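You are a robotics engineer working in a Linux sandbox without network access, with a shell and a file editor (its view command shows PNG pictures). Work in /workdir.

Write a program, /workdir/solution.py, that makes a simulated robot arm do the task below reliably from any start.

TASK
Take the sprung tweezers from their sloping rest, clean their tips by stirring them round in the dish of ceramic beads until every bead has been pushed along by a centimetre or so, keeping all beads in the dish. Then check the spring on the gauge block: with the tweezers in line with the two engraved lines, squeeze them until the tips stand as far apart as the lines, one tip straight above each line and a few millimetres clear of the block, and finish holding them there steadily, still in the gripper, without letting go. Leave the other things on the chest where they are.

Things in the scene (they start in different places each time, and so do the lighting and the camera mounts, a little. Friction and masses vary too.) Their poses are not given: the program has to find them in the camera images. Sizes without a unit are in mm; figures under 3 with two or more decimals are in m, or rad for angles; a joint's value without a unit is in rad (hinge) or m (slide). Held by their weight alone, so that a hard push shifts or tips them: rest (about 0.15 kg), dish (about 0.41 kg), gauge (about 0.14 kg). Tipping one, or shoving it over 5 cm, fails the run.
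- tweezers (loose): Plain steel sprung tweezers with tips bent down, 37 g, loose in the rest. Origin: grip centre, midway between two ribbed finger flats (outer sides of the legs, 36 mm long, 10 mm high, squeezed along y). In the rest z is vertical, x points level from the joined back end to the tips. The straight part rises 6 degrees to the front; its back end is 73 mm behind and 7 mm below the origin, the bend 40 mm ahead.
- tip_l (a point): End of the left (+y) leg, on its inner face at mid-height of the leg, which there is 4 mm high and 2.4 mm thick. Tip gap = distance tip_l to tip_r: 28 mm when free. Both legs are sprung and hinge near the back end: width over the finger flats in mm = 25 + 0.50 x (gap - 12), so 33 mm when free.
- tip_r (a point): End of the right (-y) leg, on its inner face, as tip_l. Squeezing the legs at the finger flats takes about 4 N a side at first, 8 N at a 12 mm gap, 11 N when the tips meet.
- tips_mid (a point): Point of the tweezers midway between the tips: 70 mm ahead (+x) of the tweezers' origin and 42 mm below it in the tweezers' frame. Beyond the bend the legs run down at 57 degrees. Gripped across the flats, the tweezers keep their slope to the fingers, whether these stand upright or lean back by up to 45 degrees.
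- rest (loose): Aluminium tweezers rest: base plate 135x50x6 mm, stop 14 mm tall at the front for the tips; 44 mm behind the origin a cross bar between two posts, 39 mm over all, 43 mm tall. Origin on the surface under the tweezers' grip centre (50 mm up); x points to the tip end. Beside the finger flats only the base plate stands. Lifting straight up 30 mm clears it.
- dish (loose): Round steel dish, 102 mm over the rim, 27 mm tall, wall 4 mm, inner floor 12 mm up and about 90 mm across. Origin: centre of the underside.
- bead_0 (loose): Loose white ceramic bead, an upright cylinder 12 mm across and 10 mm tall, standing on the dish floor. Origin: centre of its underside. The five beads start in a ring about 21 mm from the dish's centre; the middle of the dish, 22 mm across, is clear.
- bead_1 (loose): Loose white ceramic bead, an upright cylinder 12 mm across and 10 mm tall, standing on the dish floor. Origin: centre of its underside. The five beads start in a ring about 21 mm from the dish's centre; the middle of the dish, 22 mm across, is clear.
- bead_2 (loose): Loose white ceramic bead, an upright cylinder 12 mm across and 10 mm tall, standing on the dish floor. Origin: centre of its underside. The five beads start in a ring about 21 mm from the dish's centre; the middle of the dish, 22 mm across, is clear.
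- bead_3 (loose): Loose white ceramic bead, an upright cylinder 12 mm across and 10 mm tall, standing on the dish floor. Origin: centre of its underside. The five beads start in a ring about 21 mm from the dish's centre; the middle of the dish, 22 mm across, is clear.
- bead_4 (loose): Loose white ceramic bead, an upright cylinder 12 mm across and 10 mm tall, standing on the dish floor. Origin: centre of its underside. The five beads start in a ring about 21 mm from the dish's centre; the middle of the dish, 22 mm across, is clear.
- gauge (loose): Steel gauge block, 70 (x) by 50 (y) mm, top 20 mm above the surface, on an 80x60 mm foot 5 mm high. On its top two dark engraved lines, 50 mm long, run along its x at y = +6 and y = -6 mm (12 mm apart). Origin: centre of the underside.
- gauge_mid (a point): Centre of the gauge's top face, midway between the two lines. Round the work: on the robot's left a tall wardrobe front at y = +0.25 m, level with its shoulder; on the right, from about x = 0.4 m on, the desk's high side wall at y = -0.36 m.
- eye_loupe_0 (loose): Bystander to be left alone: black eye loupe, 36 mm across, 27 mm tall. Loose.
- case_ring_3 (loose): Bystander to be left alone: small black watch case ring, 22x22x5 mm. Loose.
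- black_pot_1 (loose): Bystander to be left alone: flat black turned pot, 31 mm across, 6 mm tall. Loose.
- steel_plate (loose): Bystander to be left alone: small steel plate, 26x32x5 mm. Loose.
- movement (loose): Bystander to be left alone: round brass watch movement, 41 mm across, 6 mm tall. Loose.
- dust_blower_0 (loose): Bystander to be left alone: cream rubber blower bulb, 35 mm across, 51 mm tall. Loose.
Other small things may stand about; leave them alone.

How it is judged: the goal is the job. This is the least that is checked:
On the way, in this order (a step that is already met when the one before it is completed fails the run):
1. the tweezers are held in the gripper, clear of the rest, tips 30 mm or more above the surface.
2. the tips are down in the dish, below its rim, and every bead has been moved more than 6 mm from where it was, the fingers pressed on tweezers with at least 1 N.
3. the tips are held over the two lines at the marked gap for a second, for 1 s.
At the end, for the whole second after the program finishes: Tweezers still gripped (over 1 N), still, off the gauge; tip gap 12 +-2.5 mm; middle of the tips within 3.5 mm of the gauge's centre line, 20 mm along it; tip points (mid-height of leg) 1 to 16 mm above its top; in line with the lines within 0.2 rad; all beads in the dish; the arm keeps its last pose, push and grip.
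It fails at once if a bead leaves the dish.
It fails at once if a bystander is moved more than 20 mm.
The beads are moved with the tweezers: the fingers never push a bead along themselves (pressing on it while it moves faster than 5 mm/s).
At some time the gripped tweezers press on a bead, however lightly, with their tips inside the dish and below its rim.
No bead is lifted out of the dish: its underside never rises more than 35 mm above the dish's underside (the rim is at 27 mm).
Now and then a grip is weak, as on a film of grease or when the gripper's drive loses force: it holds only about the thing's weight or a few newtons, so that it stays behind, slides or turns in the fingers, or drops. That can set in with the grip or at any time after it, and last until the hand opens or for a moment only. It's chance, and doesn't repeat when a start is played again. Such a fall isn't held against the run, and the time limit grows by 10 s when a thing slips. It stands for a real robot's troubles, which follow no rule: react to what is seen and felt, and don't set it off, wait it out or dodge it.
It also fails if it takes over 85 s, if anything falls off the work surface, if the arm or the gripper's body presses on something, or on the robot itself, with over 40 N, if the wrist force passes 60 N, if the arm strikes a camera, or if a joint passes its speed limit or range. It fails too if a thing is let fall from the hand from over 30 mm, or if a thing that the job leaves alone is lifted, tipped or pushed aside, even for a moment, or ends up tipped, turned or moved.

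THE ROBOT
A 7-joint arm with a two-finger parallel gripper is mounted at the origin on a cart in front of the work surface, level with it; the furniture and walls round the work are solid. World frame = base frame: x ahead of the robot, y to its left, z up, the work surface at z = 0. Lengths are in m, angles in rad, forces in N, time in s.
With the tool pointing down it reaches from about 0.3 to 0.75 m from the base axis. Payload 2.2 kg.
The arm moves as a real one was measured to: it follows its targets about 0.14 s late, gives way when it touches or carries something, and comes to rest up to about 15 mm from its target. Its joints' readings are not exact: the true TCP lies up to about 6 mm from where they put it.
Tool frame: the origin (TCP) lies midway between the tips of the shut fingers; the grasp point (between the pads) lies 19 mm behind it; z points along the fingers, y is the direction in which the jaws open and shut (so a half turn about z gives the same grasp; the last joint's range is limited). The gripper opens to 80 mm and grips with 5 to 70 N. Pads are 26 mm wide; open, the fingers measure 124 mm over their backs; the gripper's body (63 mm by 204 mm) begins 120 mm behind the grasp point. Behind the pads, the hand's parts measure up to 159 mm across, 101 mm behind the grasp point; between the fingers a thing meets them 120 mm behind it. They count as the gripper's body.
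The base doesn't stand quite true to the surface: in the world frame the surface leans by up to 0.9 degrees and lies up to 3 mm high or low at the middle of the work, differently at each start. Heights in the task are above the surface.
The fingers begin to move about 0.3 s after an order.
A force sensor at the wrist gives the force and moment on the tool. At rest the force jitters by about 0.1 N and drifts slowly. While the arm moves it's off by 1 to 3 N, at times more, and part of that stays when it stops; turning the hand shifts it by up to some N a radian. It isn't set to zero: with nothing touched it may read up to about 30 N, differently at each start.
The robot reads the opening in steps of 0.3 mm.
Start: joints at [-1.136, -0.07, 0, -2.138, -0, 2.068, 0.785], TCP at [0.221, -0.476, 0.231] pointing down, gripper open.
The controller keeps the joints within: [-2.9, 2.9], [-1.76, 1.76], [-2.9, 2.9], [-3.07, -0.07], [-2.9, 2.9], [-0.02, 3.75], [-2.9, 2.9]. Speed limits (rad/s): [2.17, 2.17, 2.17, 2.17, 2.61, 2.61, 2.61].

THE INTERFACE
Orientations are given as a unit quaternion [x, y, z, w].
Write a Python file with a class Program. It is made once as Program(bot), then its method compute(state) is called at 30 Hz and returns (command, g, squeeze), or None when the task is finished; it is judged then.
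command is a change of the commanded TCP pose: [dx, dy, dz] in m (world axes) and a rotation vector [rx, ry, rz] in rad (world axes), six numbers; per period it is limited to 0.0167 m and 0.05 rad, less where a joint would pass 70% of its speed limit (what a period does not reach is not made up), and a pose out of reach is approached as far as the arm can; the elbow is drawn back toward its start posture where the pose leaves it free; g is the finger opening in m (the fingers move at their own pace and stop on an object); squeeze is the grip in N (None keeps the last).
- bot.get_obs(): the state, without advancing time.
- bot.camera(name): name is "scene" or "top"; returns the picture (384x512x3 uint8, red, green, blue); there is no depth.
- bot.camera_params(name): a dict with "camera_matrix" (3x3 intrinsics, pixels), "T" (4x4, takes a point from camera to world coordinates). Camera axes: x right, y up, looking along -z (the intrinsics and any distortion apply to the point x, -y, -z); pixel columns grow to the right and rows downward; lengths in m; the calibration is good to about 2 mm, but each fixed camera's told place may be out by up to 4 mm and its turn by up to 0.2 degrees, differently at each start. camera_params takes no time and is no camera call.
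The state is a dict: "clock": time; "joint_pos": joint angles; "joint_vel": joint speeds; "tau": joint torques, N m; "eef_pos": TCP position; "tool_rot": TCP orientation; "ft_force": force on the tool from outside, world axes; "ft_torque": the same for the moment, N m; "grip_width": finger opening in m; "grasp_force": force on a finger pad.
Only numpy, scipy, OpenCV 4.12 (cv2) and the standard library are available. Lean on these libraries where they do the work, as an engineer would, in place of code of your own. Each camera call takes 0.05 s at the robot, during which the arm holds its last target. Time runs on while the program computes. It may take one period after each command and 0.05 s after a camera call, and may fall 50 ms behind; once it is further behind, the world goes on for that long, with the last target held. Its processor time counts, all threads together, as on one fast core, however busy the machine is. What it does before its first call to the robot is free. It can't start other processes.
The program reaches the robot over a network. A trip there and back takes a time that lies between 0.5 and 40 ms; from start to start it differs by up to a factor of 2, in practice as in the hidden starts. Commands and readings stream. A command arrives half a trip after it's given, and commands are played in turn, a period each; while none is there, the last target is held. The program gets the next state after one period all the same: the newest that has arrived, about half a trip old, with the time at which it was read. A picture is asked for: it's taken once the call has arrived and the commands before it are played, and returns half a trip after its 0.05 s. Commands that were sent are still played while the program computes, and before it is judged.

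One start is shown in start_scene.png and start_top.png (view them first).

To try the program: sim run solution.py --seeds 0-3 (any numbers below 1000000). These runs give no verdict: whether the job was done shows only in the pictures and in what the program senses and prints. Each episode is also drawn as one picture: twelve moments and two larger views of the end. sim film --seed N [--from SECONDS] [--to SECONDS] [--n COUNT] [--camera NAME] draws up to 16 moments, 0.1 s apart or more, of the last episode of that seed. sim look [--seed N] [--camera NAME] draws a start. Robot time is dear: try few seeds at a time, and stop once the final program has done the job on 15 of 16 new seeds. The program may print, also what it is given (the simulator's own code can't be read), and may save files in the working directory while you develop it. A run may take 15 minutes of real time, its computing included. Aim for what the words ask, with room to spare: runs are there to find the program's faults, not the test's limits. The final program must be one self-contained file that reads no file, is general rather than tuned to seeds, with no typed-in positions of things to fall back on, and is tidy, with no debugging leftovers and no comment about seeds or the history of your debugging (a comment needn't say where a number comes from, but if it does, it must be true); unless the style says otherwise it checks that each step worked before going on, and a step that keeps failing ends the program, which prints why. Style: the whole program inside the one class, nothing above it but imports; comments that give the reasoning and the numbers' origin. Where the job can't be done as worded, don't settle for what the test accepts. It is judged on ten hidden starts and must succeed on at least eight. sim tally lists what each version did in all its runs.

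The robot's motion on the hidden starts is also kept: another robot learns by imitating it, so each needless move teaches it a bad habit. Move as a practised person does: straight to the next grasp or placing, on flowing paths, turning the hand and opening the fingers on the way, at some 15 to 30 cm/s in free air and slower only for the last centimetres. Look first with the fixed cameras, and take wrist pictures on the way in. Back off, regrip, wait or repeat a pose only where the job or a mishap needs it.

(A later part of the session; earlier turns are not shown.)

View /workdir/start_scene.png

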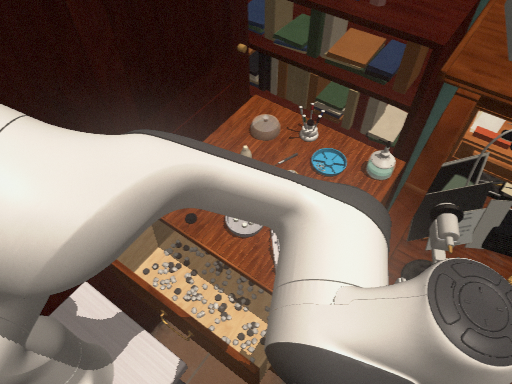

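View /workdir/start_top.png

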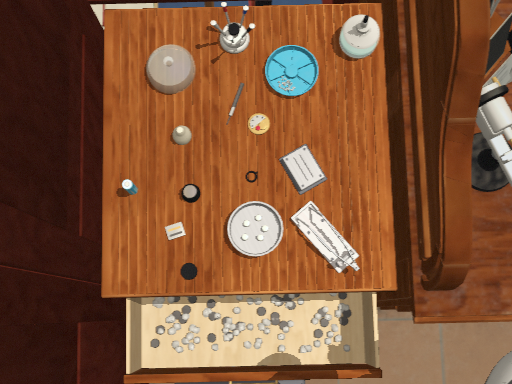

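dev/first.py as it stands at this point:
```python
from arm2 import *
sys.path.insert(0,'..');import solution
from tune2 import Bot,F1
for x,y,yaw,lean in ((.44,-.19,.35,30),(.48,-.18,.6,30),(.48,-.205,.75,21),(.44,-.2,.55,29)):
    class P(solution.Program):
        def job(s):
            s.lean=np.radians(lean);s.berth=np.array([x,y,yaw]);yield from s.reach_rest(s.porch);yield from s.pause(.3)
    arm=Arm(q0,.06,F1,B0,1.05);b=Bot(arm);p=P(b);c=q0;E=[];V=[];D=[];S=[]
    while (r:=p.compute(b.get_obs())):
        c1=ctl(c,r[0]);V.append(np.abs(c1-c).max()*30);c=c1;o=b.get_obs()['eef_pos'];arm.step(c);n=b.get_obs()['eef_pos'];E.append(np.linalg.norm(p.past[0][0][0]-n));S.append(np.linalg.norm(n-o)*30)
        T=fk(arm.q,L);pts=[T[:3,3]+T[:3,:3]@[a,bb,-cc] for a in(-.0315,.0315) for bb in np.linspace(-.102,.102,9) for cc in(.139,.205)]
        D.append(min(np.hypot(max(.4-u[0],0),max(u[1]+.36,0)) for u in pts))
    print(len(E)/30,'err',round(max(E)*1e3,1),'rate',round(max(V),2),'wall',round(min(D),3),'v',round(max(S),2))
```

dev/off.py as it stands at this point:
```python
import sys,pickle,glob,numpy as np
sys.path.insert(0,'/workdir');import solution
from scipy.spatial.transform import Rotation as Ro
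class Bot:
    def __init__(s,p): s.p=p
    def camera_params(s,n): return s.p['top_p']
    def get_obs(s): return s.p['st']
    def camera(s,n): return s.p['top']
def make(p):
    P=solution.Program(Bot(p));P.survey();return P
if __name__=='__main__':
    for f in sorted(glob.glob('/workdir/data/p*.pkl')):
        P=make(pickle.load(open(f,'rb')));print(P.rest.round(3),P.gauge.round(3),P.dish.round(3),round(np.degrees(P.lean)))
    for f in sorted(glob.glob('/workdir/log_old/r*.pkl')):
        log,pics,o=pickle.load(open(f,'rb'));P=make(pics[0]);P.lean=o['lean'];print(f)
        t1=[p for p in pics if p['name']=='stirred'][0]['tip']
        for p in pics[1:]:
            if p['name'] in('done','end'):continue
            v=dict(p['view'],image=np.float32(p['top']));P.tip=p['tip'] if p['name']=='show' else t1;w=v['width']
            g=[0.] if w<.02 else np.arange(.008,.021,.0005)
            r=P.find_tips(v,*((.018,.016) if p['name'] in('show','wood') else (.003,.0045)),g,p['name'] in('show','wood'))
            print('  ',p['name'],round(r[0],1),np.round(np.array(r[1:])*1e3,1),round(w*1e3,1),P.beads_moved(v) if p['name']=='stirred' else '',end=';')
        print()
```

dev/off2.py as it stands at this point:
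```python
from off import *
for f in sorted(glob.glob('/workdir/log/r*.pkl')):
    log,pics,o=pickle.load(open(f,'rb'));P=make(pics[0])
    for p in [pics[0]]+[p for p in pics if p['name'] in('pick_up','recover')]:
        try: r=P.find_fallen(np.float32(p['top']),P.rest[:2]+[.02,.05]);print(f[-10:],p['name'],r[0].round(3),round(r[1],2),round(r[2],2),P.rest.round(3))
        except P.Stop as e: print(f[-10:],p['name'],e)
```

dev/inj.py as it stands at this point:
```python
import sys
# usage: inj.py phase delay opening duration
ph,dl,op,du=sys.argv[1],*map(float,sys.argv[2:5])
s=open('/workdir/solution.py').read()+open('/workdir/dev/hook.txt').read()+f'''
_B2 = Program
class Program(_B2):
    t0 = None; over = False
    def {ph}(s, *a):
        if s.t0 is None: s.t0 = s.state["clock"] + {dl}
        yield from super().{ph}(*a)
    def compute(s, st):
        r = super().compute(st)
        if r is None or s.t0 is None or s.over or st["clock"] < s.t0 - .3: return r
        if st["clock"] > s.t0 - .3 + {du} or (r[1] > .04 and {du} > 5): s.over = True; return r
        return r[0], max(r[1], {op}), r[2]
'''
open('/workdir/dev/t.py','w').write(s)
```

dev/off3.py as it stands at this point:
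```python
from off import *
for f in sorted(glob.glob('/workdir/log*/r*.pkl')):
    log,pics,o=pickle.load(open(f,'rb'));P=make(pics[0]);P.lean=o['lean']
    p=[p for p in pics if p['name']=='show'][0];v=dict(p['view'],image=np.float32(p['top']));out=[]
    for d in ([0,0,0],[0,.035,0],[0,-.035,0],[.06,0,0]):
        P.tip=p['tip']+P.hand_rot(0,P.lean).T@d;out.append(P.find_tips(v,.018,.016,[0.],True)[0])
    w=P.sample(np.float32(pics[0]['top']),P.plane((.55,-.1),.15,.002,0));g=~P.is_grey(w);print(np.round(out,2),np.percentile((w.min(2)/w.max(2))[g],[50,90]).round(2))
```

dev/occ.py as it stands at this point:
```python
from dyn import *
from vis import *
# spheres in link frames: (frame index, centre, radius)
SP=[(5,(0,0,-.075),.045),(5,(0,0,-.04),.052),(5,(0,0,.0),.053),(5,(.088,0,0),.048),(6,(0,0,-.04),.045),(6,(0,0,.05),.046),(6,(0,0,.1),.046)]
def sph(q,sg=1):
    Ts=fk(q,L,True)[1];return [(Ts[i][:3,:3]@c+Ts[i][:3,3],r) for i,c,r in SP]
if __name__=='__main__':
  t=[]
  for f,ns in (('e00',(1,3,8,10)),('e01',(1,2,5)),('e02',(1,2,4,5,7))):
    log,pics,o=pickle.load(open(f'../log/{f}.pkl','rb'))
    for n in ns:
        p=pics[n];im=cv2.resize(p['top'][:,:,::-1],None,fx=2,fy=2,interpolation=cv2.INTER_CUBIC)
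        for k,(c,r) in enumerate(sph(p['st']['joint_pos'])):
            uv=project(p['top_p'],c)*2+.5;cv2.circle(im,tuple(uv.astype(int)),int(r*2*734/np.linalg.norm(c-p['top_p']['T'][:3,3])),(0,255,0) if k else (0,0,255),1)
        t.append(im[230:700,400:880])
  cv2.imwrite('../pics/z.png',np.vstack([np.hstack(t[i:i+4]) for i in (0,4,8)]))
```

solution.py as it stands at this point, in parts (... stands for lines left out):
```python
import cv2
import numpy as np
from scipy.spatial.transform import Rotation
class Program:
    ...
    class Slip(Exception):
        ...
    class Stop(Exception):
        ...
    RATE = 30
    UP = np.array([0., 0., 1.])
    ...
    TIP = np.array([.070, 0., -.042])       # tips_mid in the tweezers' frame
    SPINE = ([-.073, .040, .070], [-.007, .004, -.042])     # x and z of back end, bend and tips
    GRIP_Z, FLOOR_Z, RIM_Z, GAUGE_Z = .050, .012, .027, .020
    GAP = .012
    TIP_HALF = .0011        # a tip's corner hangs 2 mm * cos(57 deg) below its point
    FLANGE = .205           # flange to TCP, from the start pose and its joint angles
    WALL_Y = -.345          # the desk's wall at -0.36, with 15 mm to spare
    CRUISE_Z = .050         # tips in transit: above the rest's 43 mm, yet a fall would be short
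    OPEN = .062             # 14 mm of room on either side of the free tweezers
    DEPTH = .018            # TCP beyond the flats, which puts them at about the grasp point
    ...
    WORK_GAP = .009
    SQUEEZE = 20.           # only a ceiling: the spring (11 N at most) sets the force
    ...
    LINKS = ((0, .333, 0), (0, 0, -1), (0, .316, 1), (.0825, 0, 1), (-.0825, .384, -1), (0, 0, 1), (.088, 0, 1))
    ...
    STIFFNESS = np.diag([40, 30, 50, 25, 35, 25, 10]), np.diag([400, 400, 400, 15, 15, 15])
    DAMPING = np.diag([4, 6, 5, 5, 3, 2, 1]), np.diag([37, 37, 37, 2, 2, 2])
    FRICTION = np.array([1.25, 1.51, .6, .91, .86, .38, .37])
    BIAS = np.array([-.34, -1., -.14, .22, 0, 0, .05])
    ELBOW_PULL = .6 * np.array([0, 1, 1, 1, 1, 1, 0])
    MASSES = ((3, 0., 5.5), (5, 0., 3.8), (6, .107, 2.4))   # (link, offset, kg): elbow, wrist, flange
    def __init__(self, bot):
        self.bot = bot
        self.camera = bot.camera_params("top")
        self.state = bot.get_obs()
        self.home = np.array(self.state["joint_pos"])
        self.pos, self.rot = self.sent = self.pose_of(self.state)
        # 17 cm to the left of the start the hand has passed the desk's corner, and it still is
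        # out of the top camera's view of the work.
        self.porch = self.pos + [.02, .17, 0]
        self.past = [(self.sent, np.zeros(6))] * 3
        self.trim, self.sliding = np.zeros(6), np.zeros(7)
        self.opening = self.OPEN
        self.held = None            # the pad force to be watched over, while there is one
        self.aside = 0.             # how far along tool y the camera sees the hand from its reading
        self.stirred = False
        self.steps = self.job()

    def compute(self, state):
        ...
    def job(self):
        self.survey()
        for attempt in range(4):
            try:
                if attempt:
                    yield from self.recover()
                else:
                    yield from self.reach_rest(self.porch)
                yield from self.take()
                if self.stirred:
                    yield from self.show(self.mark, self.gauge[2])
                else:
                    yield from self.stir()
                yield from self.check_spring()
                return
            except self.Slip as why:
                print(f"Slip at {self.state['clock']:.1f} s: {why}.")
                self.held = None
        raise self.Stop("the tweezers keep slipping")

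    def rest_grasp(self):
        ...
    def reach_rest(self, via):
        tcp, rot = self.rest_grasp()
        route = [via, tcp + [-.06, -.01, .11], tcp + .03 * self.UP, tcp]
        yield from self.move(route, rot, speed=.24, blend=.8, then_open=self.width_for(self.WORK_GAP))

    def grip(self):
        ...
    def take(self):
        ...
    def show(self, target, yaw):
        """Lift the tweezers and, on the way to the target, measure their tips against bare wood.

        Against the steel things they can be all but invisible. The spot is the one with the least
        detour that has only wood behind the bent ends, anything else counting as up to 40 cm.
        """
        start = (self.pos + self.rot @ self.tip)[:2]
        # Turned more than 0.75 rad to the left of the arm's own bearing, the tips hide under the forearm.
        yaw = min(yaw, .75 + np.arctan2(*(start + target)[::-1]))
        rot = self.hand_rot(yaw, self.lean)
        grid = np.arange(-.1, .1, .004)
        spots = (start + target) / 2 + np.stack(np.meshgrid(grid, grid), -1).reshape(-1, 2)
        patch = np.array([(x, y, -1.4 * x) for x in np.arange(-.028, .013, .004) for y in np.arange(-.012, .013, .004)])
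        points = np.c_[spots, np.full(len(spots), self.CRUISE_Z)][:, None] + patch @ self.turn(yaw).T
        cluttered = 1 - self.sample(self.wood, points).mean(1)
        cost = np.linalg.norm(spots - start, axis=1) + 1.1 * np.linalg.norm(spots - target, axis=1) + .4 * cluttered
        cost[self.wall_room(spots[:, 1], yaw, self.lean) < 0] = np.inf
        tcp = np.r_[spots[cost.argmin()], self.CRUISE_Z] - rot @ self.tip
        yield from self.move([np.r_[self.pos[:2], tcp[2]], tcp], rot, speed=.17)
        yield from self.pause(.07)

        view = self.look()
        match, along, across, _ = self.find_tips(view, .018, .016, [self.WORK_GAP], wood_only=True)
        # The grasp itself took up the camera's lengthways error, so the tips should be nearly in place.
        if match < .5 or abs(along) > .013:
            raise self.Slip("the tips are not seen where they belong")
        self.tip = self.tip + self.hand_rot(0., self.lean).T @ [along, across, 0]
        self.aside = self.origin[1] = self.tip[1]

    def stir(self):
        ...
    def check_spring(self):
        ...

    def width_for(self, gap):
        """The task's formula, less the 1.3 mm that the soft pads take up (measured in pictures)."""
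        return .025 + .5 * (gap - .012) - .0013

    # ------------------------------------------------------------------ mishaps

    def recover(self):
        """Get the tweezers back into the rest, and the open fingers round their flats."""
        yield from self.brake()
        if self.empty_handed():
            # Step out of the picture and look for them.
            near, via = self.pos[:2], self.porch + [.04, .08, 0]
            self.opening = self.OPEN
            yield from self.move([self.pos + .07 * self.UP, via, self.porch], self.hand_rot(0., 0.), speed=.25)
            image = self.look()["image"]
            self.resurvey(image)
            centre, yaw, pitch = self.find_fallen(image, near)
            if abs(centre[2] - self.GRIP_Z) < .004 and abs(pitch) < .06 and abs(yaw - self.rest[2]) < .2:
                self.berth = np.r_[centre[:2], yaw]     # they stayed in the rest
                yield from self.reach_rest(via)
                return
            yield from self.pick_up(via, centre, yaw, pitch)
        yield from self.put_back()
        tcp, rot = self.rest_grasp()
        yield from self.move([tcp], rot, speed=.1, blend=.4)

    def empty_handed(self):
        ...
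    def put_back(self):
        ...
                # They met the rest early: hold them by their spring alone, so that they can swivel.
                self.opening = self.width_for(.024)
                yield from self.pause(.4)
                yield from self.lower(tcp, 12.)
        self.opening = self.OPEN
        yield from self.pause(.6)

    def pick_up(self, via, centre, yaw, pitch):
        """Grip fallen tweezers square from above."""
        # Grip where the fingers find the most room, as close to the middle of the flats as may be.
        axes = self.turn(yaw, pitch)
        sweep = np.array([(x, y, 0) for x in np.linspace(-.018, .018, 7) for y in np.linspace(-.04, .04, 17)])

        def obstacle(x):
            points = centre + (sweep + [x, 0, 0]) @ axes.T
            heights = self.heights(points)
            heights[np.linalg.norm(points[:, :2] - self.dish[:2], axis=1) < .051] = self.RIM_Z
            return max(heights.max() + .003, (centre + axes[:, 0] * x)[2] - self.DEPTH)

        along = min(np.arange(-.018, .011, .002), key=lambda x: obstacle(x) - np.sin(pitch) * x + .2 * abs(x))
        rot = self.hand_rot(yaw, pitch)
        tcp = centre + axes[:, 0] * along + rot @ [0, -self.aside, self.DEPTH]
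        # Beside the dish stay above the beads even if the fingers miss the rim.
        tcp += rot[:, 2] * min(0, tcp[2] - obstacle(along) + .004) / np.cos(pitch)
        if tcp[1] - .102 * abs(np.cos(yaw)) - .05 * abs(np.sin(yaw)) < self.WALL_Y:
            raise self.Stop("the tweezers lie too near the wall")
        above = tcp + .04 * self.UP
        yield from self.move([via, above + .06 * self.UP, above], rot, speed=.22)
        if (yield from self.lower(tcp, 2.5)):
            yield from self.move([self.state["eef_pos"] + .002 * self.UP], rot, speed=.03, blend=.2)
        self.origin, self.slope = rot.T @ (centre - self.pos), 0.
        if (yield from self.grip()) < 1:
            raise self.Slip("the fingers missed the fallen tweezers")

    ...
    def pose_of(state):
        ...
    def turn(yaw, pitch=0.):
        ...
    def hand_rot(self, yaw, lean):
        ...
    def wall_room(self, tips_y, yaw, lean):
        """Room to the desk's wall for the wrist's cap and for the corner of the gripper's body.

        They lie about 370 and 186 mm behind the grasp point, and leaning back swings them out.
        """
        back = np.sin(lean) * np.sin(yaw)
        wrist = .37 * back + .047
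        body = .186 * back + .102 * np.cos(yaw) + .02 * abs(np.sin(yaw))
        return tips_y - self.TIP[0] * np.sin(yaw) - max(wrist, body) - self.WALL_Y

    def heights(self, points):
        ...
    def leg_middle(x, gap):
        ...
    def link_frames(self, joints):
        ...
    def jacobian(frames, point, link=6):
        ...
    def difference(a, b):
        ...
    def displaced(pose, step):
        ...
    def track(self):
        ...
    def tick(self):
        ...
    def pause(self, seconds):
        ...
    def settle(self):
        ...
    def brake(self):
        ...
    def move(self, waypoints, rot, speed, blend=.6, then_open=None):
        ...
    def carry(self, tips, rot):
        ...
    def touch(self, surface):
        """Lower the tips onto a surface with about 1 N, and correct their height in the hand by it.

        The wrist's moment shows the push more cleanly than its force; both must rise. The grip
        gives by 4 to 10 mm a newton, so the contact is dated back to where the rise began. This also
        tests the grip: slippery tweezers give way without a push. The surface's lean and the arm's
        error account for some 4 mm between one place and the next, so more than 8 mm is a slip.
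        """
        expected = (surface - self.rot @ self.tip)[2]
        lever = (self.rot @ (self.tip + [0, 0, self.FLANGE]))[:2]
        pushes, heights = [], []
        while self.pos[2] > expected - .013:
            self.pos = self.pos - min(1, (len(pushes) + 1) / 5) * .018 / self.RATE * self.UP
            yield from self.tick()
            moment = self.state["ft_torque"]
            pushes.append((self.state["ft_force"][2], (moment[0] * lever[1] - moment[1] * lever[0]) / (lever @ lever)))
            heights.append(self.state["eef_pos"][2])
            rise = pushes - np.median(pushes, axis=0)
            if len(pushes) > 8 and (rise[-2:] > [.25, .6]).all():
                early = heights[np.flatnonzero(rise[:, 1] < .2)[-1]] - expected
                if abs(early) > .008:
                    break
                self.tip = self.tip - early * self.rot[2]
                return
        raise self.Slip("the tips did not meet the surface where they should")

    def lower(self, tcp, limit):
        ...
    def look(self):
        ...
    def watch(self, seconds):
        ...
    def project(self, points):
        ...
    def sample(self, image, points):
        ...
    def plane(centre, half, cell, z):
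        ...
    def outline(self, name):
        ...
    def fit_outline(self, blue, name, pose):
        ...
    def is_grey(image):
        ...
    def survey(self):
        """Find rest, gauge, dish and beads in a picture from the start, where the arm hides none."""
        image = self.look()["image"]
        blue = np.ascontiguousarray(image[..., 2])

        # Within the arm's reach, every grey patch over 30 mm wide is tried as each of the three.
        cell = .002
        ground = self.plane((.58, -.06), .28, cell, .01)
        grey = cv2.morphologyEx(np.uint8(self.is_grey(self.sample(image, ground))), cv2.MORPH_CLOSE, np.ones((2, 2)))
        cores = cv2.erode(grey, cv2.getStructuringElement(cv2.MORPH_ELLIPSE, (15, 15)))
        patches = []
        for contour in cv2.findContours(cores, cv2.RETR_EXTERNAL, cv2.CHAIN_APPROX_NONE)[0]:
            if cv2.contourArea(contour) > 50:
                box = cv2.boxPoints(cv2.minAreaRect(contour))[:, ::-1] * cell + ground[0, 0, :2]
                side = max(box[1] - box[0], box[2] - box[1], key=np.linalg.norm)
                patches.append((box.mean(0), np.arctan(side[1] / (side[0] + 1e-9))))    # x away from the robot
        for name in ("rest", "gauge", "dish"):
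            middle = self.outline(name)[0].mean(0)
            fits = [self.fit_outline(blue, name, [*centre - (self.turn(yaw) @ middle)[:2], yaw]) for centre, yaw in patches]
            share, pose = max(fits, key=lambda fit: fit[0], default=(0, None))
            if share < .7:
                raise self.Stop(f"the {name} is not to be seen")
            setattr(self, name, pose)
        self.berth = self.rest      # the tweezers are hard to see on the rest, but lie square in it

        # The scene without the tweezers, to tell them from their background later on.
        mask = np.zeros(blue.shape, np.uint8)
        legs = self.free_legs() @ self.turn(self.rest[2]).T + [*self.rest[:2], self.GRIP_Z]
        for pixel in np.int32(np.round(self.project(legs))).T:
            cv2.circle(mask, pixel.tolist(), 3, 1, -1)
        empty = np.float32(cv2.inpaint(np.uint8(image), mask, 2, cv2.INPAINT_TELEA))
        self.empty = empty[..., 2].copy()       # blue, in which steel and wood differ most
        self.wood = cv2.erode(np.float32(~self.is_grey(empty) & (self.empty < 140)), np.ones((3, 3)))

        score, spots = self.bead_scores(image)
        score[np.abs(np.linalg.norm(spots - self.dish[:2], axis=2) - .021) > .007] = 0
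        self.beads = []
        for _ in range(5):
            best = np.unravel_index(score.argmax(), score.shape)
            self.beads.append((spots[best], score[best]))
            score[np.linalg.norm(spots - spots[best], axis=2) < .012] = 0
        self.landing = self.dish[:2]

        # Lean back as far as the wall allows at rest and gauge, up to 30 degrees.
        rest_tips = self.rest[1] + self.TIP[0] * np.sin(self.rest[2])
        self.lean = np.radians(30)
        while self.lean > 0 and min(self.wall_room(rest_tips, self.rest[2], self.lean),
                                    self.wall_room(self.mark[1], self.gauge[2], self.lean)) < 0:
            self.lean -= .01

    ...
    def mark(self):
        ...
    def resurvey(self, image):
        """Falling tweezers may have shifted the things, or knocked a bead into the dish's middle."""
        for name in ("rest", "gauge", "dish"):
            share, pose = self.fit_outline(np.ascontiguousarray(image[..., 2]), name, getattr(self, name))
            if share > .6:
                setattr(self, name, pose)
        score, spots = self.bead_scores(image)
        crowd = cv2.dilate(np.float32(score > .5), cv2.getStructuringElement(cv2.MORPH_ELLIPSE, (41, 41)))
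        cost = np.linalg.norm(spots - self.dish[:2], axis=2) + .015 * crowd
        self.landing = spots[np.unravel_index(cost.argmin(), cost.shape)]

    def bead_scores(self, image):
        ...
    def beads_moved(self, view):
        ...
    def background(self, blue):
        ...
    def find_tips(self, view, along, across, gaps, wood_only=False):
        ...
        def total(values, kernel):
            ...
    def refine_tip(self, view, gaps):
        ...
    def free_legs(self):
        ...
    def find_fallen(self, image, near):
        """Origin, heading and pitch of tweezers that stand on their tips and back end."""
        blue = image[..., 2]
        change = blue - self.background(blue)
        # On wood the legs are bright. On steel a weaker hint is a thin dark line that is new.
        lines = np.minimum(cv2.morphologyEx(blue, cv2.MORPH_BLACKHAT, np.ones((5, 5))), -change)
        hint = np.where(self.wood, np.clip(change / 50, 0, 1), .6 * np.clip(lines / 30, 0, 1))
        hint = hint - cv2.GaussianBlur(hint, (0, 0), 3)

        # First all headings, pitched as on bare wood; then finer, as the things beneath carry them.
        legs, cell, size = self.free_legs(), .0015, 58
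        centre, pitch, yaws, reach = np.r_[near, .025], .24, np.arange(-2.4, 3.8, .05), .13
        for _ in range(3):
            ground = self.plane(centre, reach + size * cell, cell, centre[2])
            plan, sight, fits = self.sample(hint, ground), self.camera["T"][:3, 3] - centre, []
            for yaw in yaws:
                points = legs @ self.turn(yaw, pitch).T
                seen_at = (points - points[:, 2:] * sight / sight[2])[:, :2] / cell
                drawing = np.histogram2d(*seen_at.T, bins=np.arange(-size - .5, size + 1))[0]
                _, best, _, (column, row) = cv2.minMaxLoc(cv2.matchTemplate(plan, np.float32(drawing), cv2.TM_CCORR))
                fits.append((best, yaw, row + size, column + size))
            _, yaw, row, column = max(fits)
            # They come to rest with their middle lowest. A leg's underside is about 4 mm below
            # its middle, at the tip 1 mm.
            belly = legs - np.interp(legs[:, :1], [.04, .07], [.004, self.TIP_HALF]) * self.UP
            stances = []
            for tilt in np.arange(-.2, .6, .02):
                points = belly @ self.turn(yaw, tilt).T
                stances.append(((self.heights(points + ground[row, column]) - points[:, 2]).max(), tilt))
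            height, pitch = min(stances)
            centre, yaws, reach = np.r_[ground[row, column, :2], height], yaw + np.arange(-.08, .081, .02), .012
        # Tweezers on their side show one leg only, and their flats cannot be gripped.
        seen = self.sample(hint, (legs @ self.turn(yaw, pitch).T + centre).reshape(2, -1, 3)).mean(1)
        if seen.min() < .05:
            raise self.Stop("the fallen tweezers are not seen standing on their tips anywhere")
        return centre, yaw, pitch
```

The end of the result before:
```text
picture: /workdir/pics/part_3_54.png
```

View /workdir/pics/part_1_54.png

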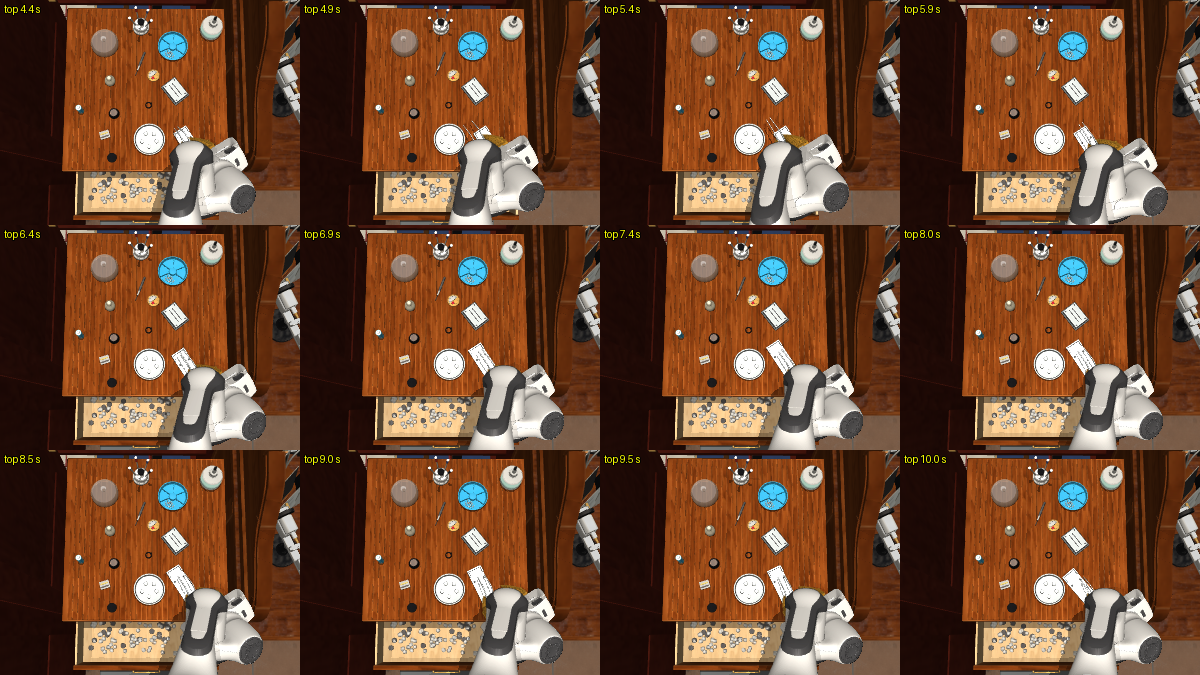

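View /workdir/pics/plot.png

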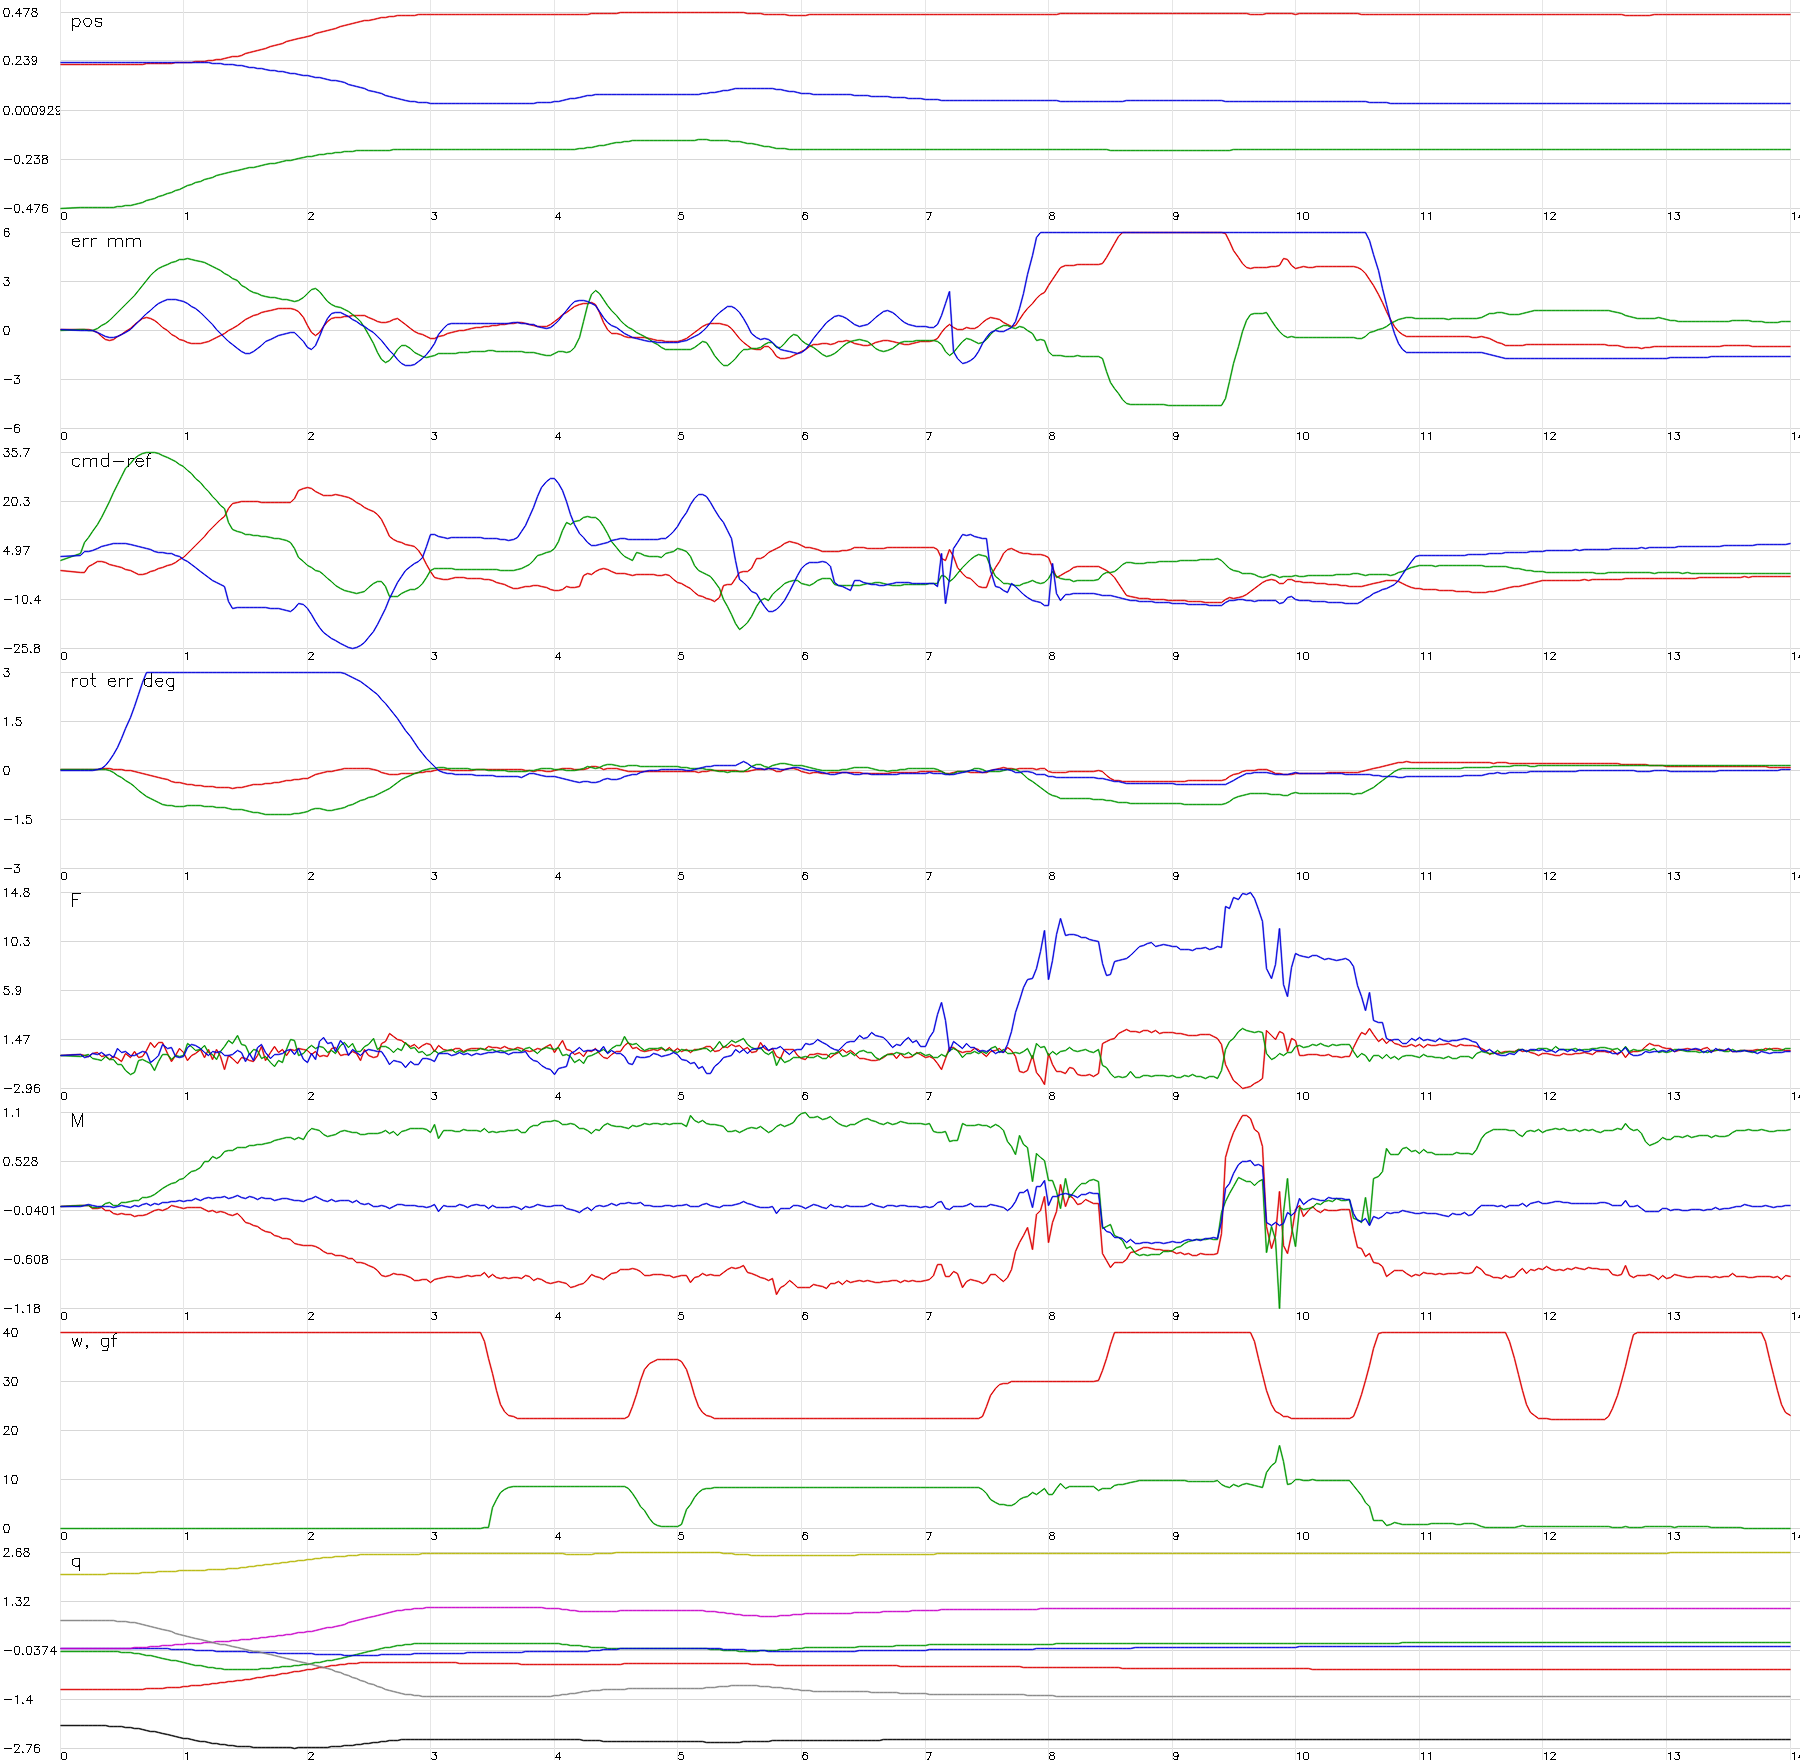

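```bash
cd /workdir; python3 - <<'E'
s=open('solution.py').read()
def sub(a,b,new):
    global s
    i=s.index(a);j=s.index(b,i);s=s[:i]+new+s[j:]
def rep(a,b):
    global s
    assert a in s,a
    s=s.replace(a,b)
rep("yield from self.recover()","yield from self.recover(first=attempt == 1)")
sub("    def recover(","    def pick_up(",'''    def recover(self, first):
        """Get the tweezers back into the rest, and the open fingers round their flats.

        After a first slip and a clean laying down they are gripped again at once. Whenever there
        is more doubt than that, the arm steps out of the picture and looks for them.
        """
        yield from self.brake()
        sure = not self.empty_handed() and (yield from self.put_back()) and first
        for _ in range(3):
            if sure:
                tcp, rot = self.rest_grasp()
                yield from self.move([tcp], rot, speed=.1, blend=.4)
                return
            near, via = self.pos[:2], self.porch + [.04, .08, 0]
            self.opening = self.OPEN
            yield from self.move([self.pos + .07 * self.UP, via, self.porch], self.hand_rot(0., 0.), speed=.25)
            image = self.look()["image"]
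            self.resurvey(image)
            centre, yaw, pitch = self.find_fallen(image, near)
            if abs(centre[2] - self.GRIP_Z) < .004 and abs(pitch) < .06 and abs(yaw - self.rest[2]) < .2:
                self.berth = np.r_[centre[:2], yaw]     # they lie in the rest
                yield from self.reach_rest(via)
                return
            yield from self.pick_up(via, centre, yaw, pitch)
            sure = yield from self.put_back()
        raise self.Stop("the tweezers cannot be laid in the rest")

    def empty_handed(self):
        return self.state["grasp_force"] < .1

    def put_back(self):
        """Lay the tweezers in the rest, 6 mm short of its stop; True if they went all the way down.

        Tweezers that hang askew swivel level under a few newtons. A harder push means that they
        lie on something, and pressing on would roll them over, so the fingers then let go.
        """
        self.berth = self.rest - .006 * self.turn(self.rest[2])[:, 0]
        rot = self.hand_rot(self.berth[2], self.slope)
        tcp = np.r_[self.berth[:2], self.GRIP_Z] - rot @ self.origin
        if np.linalg.norm(tcp - self.pos) > .012:
            # Tweezers that have swung down hang up to 4 cm lower, so travel that much higher.
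            high = tcp[2] + .075
            route = [np.r_[self.pos[:2], high], np.r_[tcp[:2], high], tcp + .03 * self.UP]
            for _ in self.move(route, rot, speed=.15):
                yield
                if self.empty_handed():
                    raise self.Slip("the tweezers fell on the way back")
            yield from self.lower(tcp, 3.)
        self.opening = self.OPEN
        yield from self.pause(.6)
        return self.pos[2] - tcp[2] < .008

''')
rep("        self.aside = self.origin[1] = self.tip[1]\n","        self.aside = self.tip[1]\n        self.origin = self.tip - self.hand_rot(0., self.lean).T @ self.TIP\n")
rep("tcp + [-.06, -.01, .11]","tcp + [-.06, .02, .11]")
rep(".02 * abs(np.sin(yaw))\n",".028 * abs(np.sin(yaw))\n")
rep("expected - .013","expected - .016")
rep("if abs(early) > .008:","if not -.011 < early < .008:")
rep("error account for some 4 mm between one place and the next, so more than 8 mm is a slip.","error account for some 4 mm between one place and the next, so about a centimetre is a slip.")
sub("        # On wood the legs are bright.","        hint = hint -",'''        # On wood the legs are bright. On steel a weaker hint is a thin line, dark or light, that is new.
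        dark, light = (cv2.morphologyEx(blue, kind, np.ones((4, 4))) for kind in (cv2.MORPH_BLACKHAT, cv2.MORPH_TOPHAT))
        lines = np.maximum(np.minimum(dark, -change), np.minimum(light, change))
        hint = np.where(self.wood, np.clip(change / 50, 0, 1), .6 * np.clip(lines / 20, 0, 1))
''')
rep("np.ones((4, 4))","np.ones((5, 5))")
open('solution.py','w').write(s)
E
cd dev; python3 first.py; cat > off2.py <<'E'
import types,sys
src=open('/workdir/solution.py').read().replace("        if seen.min() <","        print(seen.round(2),centre.round(3),round(yaw,2),round(pitch,2),end=' ');self.hint=hint\n        if seen.min() <")
m=types.ModuleType('solution');exec(src,m.__dict__);sys.modules['solution']=m
from off import *
import cv2
for f in sorted(glob.glob('/workdir/log*/r*.pkl')):
    log,pics,o=pickle.load(open(f,'rb'));P=make(pics[0])
    for p in [pics[0]]+[p for p in pics if p['name'] in('pick_up','recover')][:1]:
        print(f[-10:],p['name'],end=' ');near=P.rest[:2]+[.02,.02] if p is pics[0] else [l['eef_pos'] for l in log if l['clock']<p['st']['clock']][-80][:2]
        try: r=P.find_fallen(np.float32(p['top']),near);print('ok',(np.r_[r[0][:2],r[1]]-P.rest).round(3) if p is pics[0] else '')
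        except P.Stop as e: print('STOP')
        if '13152' in f: cv2.imwrite('../pics/z.png',cv2.resize(np.uint8(np.clip(P.hint[130:330,200:400]*200+80,0,255)),None,fx=4,fy=4))
E
python3 off2.py
```

View /workdir/pics/z.png

```text
3.2666666666666666 err 7.8 rate 1.83 wall 0.044 v 0.24
3.433333333333333 err 4.1 rate 1.44 wall 0.026 v 0.24
3.5 err 2.5 rate 1.01 wall 0.014 v 0.23
3.2666666666666666 err 3.7 rate 1.51 wall 0.013 v 0.24
r13152.pkl survey [0.27 0.16] [ 0.466 -0.196  0.05 ] 0.33 -0.0 ok [-0.001 -0.003 -0.023]
r13152.pkl recover [0.35 0.15] [ 0.543 -0.186  0.036] 0.28 0.26 ok 
r18685.pkl survey [0.34 0.2 ] [ 0.468 -0.189  0.05 ] 0.73 -0.02 ok [ 0.002 -0.003 -0.007]
r18685.pkl recover [0.46 0.44] [ 0.407 -0.158  0.027] 0.9 0.22 ok 
r36805.pkl survey [0.19 0.26] [ 0.443 -0.192  0.05 ] 0.73 -0.0 ok [-0.003 -0.003  0.007]
r36805.pkl recover [0.47 0.5 ] [ 0.585 -0.184  0.036] 0.55 0.36 ok 
r75007.pkl survey [0.19 0.18] [ 0.455 -0.198  0.05 ] 0.58 -0.0 ok [-0.003 -0.003  0.002]
r77936.pkl survey [0.24 0.18] [ 0.474 -0.195  0.05 ] 0.42 -0.02 ok [-0.001  0.001 -0.014]
r77936.pkl recover [0.53 0.53] [ 0.453 -0.122  0.032] 0.77 0.3 ok 
r16481.pkl survey [0.23 0.24] [ 0.442 -0.186  0.05 ] 0.61 -0.02 ok [0.001 0.002 0.006]
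/r1916.pkl survey [0.22 0.25] [ 0.448 -0.195  0.05 ] 0.59 -0.02 ok [-0.001  0.002  0.008]
/r1916.pkl pick_up [0.17 0.23] [ 0.443 -0.198  0.05 ] 0.55 -0.0 ok 
r33945.pkl start [0.23 0.22] [ 0.454 -0.195  0.05 ] 0.56 -0.02 ok [0.001 0.004 0.004]
r39901.pkl start [0.3  0.21] [ 0.455 -0.205  0.05 ] 0.59 -0.0 ok [-0.001 -0.004 -0.017]
r42752.pkl survey [0.24 0.29] [ 0.472 -0.196  0.05 ] 0.63 -0.02 ok [-0.001  0.001  0.008]
r45064.pkl start [0.2  0.23] [ 0.447 -0.204  0.05 ] 0.53 -0.02 ok [-0.001  0.002  0.033]
r53658.pkl survey [0.19 0.24] [ 0.469 -0.196  0.05 ] 0.66 -0.0 ok [-0.001 -0.001 -0.012]
r54250.pkl start [0.26 0.2 ] [ 0.469 -0.193  0.05 ] 0.36 -0.0 ok [-0.001 -0.003 -0.033]
r58959.pkl survey [0.19 0.19] [ 0.451 -0.182  0.05 ] 0.48 -0.02 ok [0.001 0.002 0.006]
r58959.pkl pick_up [0.42 0.42] [ 0.476 -0.069  0.032] 0.68 0.3 ok 
r61147.pkl survey [0.2  0.22] [ 0.473 -0.182  0.05 ] 0.66 -0.02 ok [-0.003  0.004 -0.017]
r65286.pkl survey [0.19 0.24] [ 0.463 -0.196  0.05 ] 0.42 -0.0 ok [-0.003 -0.004  0.05 ]
r78123.pkl survey [0.23 0.2 ] [ 0.48 -0.2   0.05] 0.53 -0.02 ok [-0.001  0.002  0.002]
r84703.pkl start [0.28 0.21] [ 0.476 -0.19   0.05 ] 0.42 -0.02 ok [ 0.001 -0.004  0.037]
r84866.pkl survey [0.22 0.21] [ 0.465 -0.205  0.05 ] 0.68 -0.0 ok [-0.003 -0.003 -0.005]
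r92276.pkl survey [0.34 0.1 ] [ 0.459 -0.195  0.05 ] 0.43 -0.0 ok [-0.001 -0.004 -0.017]
r92276.pkl pick_up [0.38 0.  ] [ 0.466 -0.192  0.05 ] 0.47 -0.02 STOP
r93417.pkl start [0.24 0.27] [ 0.453 -0.187  0.05 ] 0.56 -0.02 ok [0.001 0.002 0.012]
r97689.pkl survey [0.2  0.23] [ 0.452 -0.197  0.05 ] 0.76 -0.02 ok [-0.001  0.002  0.022]
```

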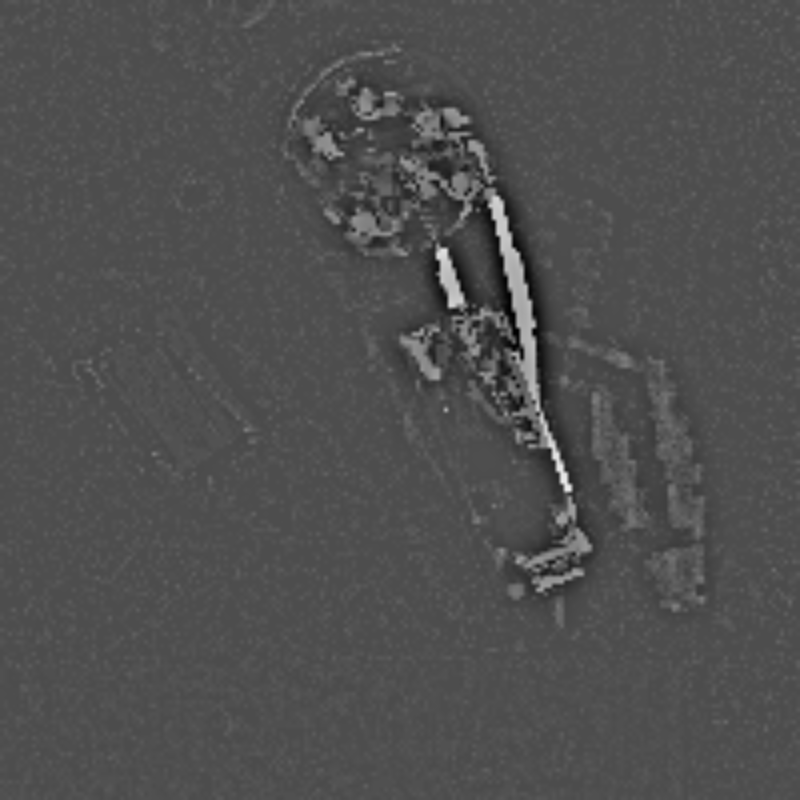

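```bash
cd /workdir; python3 - <<'E'
s=open('solution.py').read()
def sub(a,b,new):
    global s
    i=s.index(a);j=s.index(b,i);s=s[:i]+new+s[j:]
def rep(a,b):
    global s
    assert a in s,a
    s=s.replace(a,b)
sub("        # The scene without the tweezers","        score, spots = self.bead_scores(image)\n        score[np.abs","        self.learn_background(image)\n\n")
rep("    @property\n",'''    def learn_background(self, image):
        """The scene with the tweezers painted out, and where it shows wood: what they are later seen against."""
        def pixels(points, z):
            return np.int32(np.round(self.project(points @ self.turn(self.rest[2]).T + [*self.rest[:2], z]))).T

        legs, plate = np.zeros((2, *image.shape[:2]), np.uint8)
        for pixel in pixels(self.free_legs(), self.GRIP_Z):
            cv2.circle(legs, pixel.tolist(), 3, 1, -1)
        cv2.fillConvexPoly(plate, cv2.convexHull(pixels(self.outline("rest")[0], 0.)), 1)
        empty = np.float32(cv2.inpaint(np.uint8(image), legs, 2, cv2.INPAINT_TELEA))
        empty[legs & plate > 0] = np.median(image[plate > 0], axis=0)
        self.empty = empty[..., 2].copy()       # blue, in which steel and wood differ most
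        self.wood = cv2.erode(np.float32(~self.is_grey(empty) & (self.empty < 140)), np.ones((3, 3)))

    @property
''')
rep("self.pos + [.02, .17, 0]","self.pos + [.02, .19, 0]");rep("# 17 cm to the left","# 19 cm to the left")
rep("self.porch + [.04, .08, 0]","self.porch + [.04, .07, 0]")
open('solution.py','w').write(s)
E
cd dev; python3 first.py; python3 off2.py | grep -E 'recover|pick_up|STOP'; cd ..; mv log/r* log_old/ --backup=t
python3 dev/inj.py stir 5.3 .040 0.9; sim run dev/t.py --seeds 52-52
python3 dev/inj.py check_spring 3.2 .040 0.9; sim run dev/t.py --seeds 53-53
python3 dev/inj.py show 0.9 .0345 0.4; sim run dev/t.py --seeds 54-54
python3 dev/inj.py take 0 .0352 1.6; sim run dev/t.py --seeds 55-55
python3 dev/inj.py stir 6 .0345 50; sim run dev/t.py --seeds 56-56
```

```text
3.3 err 7.6 rate 1.83 wall 0.044 v 0.24
3.466666666666667 err 4.0 rate 1.41 wall 0.026 v 0.24
3.5 err 2.6 rate 1.25 wall 0.014 v 0.23
3.3 err 3.6 rate 1.52 wall 0.013 v 0.24
r13152.pkl recover [0.34 0.17] [ 0.544 -0.185  0.036] 0.27 0.26 ok 
r18685.pkl recover [0.46 0.44] [ 0.407 -0.158  0.027] 0.9 0.22 ok 
r36805.pkl recover [0.47 0.5 ] [ 0.585 -0.184  0.036] 0.55 0.36 ok 
r77936.pkl recover [0.53 0.53] [ 0.453 -0.122  0.032] 0.77 0.3 ok 
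/r1916.pkl pick_up [0.21 0.25] [ 0.443 -0.198  0.05 ] 0.54 -0.0 ok 
r58959.pkl pick_up [0.42 0.42] [ 0.476 -0.069  0.032] 0.68 0.3 ok 
r92276.pkl pick_up [0.27 0.04] [ 0.423 -0.135  0.027] 3.07 0.22 STOP
seed 52: ran (39.11 s, 0.69 s of it while the program computed)
  peaks (forces smoothed over 0.04 s; joint_speed as a share of its limit): {'wrist_N': 4.12, 'joint_speed': 0.7}
  printed:
      show match 25.1 along 0.0 across 1.0 gap 9
      touch -0.0
    Slip at 9.3 s: the force on the pads changed.
      fallen [ 0.542 -0.185  0.036] 0.28 0.26
      show match 27.8 along 4.5 across -0.5 gap 9
      touch 0.8
      stir match 7.8 along 0.5 across 0.0 gap 9
      touch 1.3
      check_spring match 7.4 along -3.0 across 0.0 gap 18
      watch match 7.3 along -3.0 across 0.0 gap 12
      watch match 7.2 along -3.0 across 0.0 gap 12
    Done: tips -0.4 mm off the centre line, 3.7 mm clear of the block.
    /workdir/log/r13152.pkl lean 30 rest [ 0.466 -0.194  0.353] gauge [ 0.502 -0.039  0.591]
seed 52 drawn, picture: /workdir/pics/film_42_52.png
1 run
seed 53: ran (39.11 s, 0.33 s of it while the program computed)
  peaks (forces smoothed over 0.04 s; joint_speed as a share of its limit): {'wrist_N': 1.5, 'joint_speed': 0.64}
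  printed:
      show match 5.5 along -0.5 across 1.5 gap 9
      touch 0.1
      stir match 6.9 along 0.0 across -0.5 gap 9
      touch -1.7
      check_spring match 0.2 along 3.0 across -0.5 gap 17
    Slip at 17.5 s: the fingers do not hold the spring.
      fallen [ 0.589 -0.182  0.036] 0.57 0.36
      show match 13.1 along 2.0 across -1.5 gap 9
      touch -2.0
      check_spring match 4.0 along 0.5 across 2.0 gap 19
      watch match 3.7 along 0.5 across 0.5 gap 14
      watch match 3.6 along 0.5 across 0.0 gap 13
    Done: tips +0.8 mm off the centre line, 4.8 mm clear of the block.
    /workdir/log/r36805.pkl lean 26 rest [ 0.446 -0.19   0.724] gauge [ 0.651 -0.144  0.546]
seed 53 drawn, picture: /workdir/pics/film_43_53.png
1 run
seed 54: ran (36.15 s, 0.97 s of it while the program computed)
  peaks (forces smoothed over 0.04 s; joint_speed as a share of its limit): {'wrist_N': 3.97, 'joint_speed': 0.55}
  printed:
    Slip at 4.8 s: the force on the pads changed.
      fallen [ 0.542 -0.149  0.036] 2.21 0.36
    Slip at 15.8 s: the fingers missed the fallen tweezers.
      fallen [ 0.541 -0.148  0.036] 2.19 0.36
    Slip at 25.3 s: the fingers missed the fallen tweezers.
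      fallen [ 0.54  -0.148  0.035] 2.17 0.34
    Slip at 34.7 s: the fingers missed the fallen tweezers.
    Stopped: the tweezers keep slipping.
    /workdir/log/r75007.pkl lean 28 rest [ 0.457 -0.195  0.578] gauge [ 0.652 -0.14   0.665]
seed 54 drawn, picture: /workdir/pics/film_44_54.png
1 run
seed 55: ran (24.04 s, 0.22 s of it while the program computed)
  peaks (forces smoothed over 0.04 s; joint_speed as a share of its limit): {'wrist_N': 1.44, 'joint_speed': 0.59}
  printed:
    Slip at 4.8 s: the fingers feel 0.1 N from the spring.
      show match 11.1 along 8.5 across 6.0 gap 9
      touch 0.2
      stir match 9.0 along -1.0 across 1.5 gap 9
      touch -1.4
      check_spring match 7.2 along -1.0 across 0.0 gap 19
      watch match 6.3 along -1.5 across 0.5 gap 14
      watch match 6.5 along -1.0 across 0.0 gap 13
    Done: tips +0.4 mm off the centre line, 4.5 mm clear of the block.
    /workdir/log/r63883.pkl lean 28 rest [ 0.469 -0.183  0.436] gauge [ 0.604 -0.15   0.63 ]
seed 55 drawn, picture: /workdir/pics/film_45_55.png
1 run
seed 56: ran (31.68 s, 0.28 s of it while the program computed)
  peaks (forces smoothed over 0.04 s; joint_speed as a share of its limit): {'wrist_N': 4.94, 'joint_speed': 0.47}
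  printed:
      show match 9.0 along 0.5 across -1.0 gap 9
      touch -1.1
    Slip at 9.9 s: the force on the pads changed.
      show match 13.2 along 8.0 across 0.5 gap 9
      touch -0.7
      stir match 8.5 along -3.0 across 1.0 gap 9
      touch -0.6
      check_spring match 5.6 along -3.0 across 0.0 gap 17
      watch match 5.7 along -3.0 across 0.0 gap 12
      watch match 5.6 along -1.5 across 0.0 gap 11
    Done: tips -0.5 mm off the centre line, 4.7 mm clear of the block.
    /workdir/log/r77035.pkl lean 20 rest [ 0.471 -0.209  0.637] gauge [ 0.504 -0.061  0.628]
seed 56 drawn, picture: /workdir/pics/film_46_56.png
1 run
```

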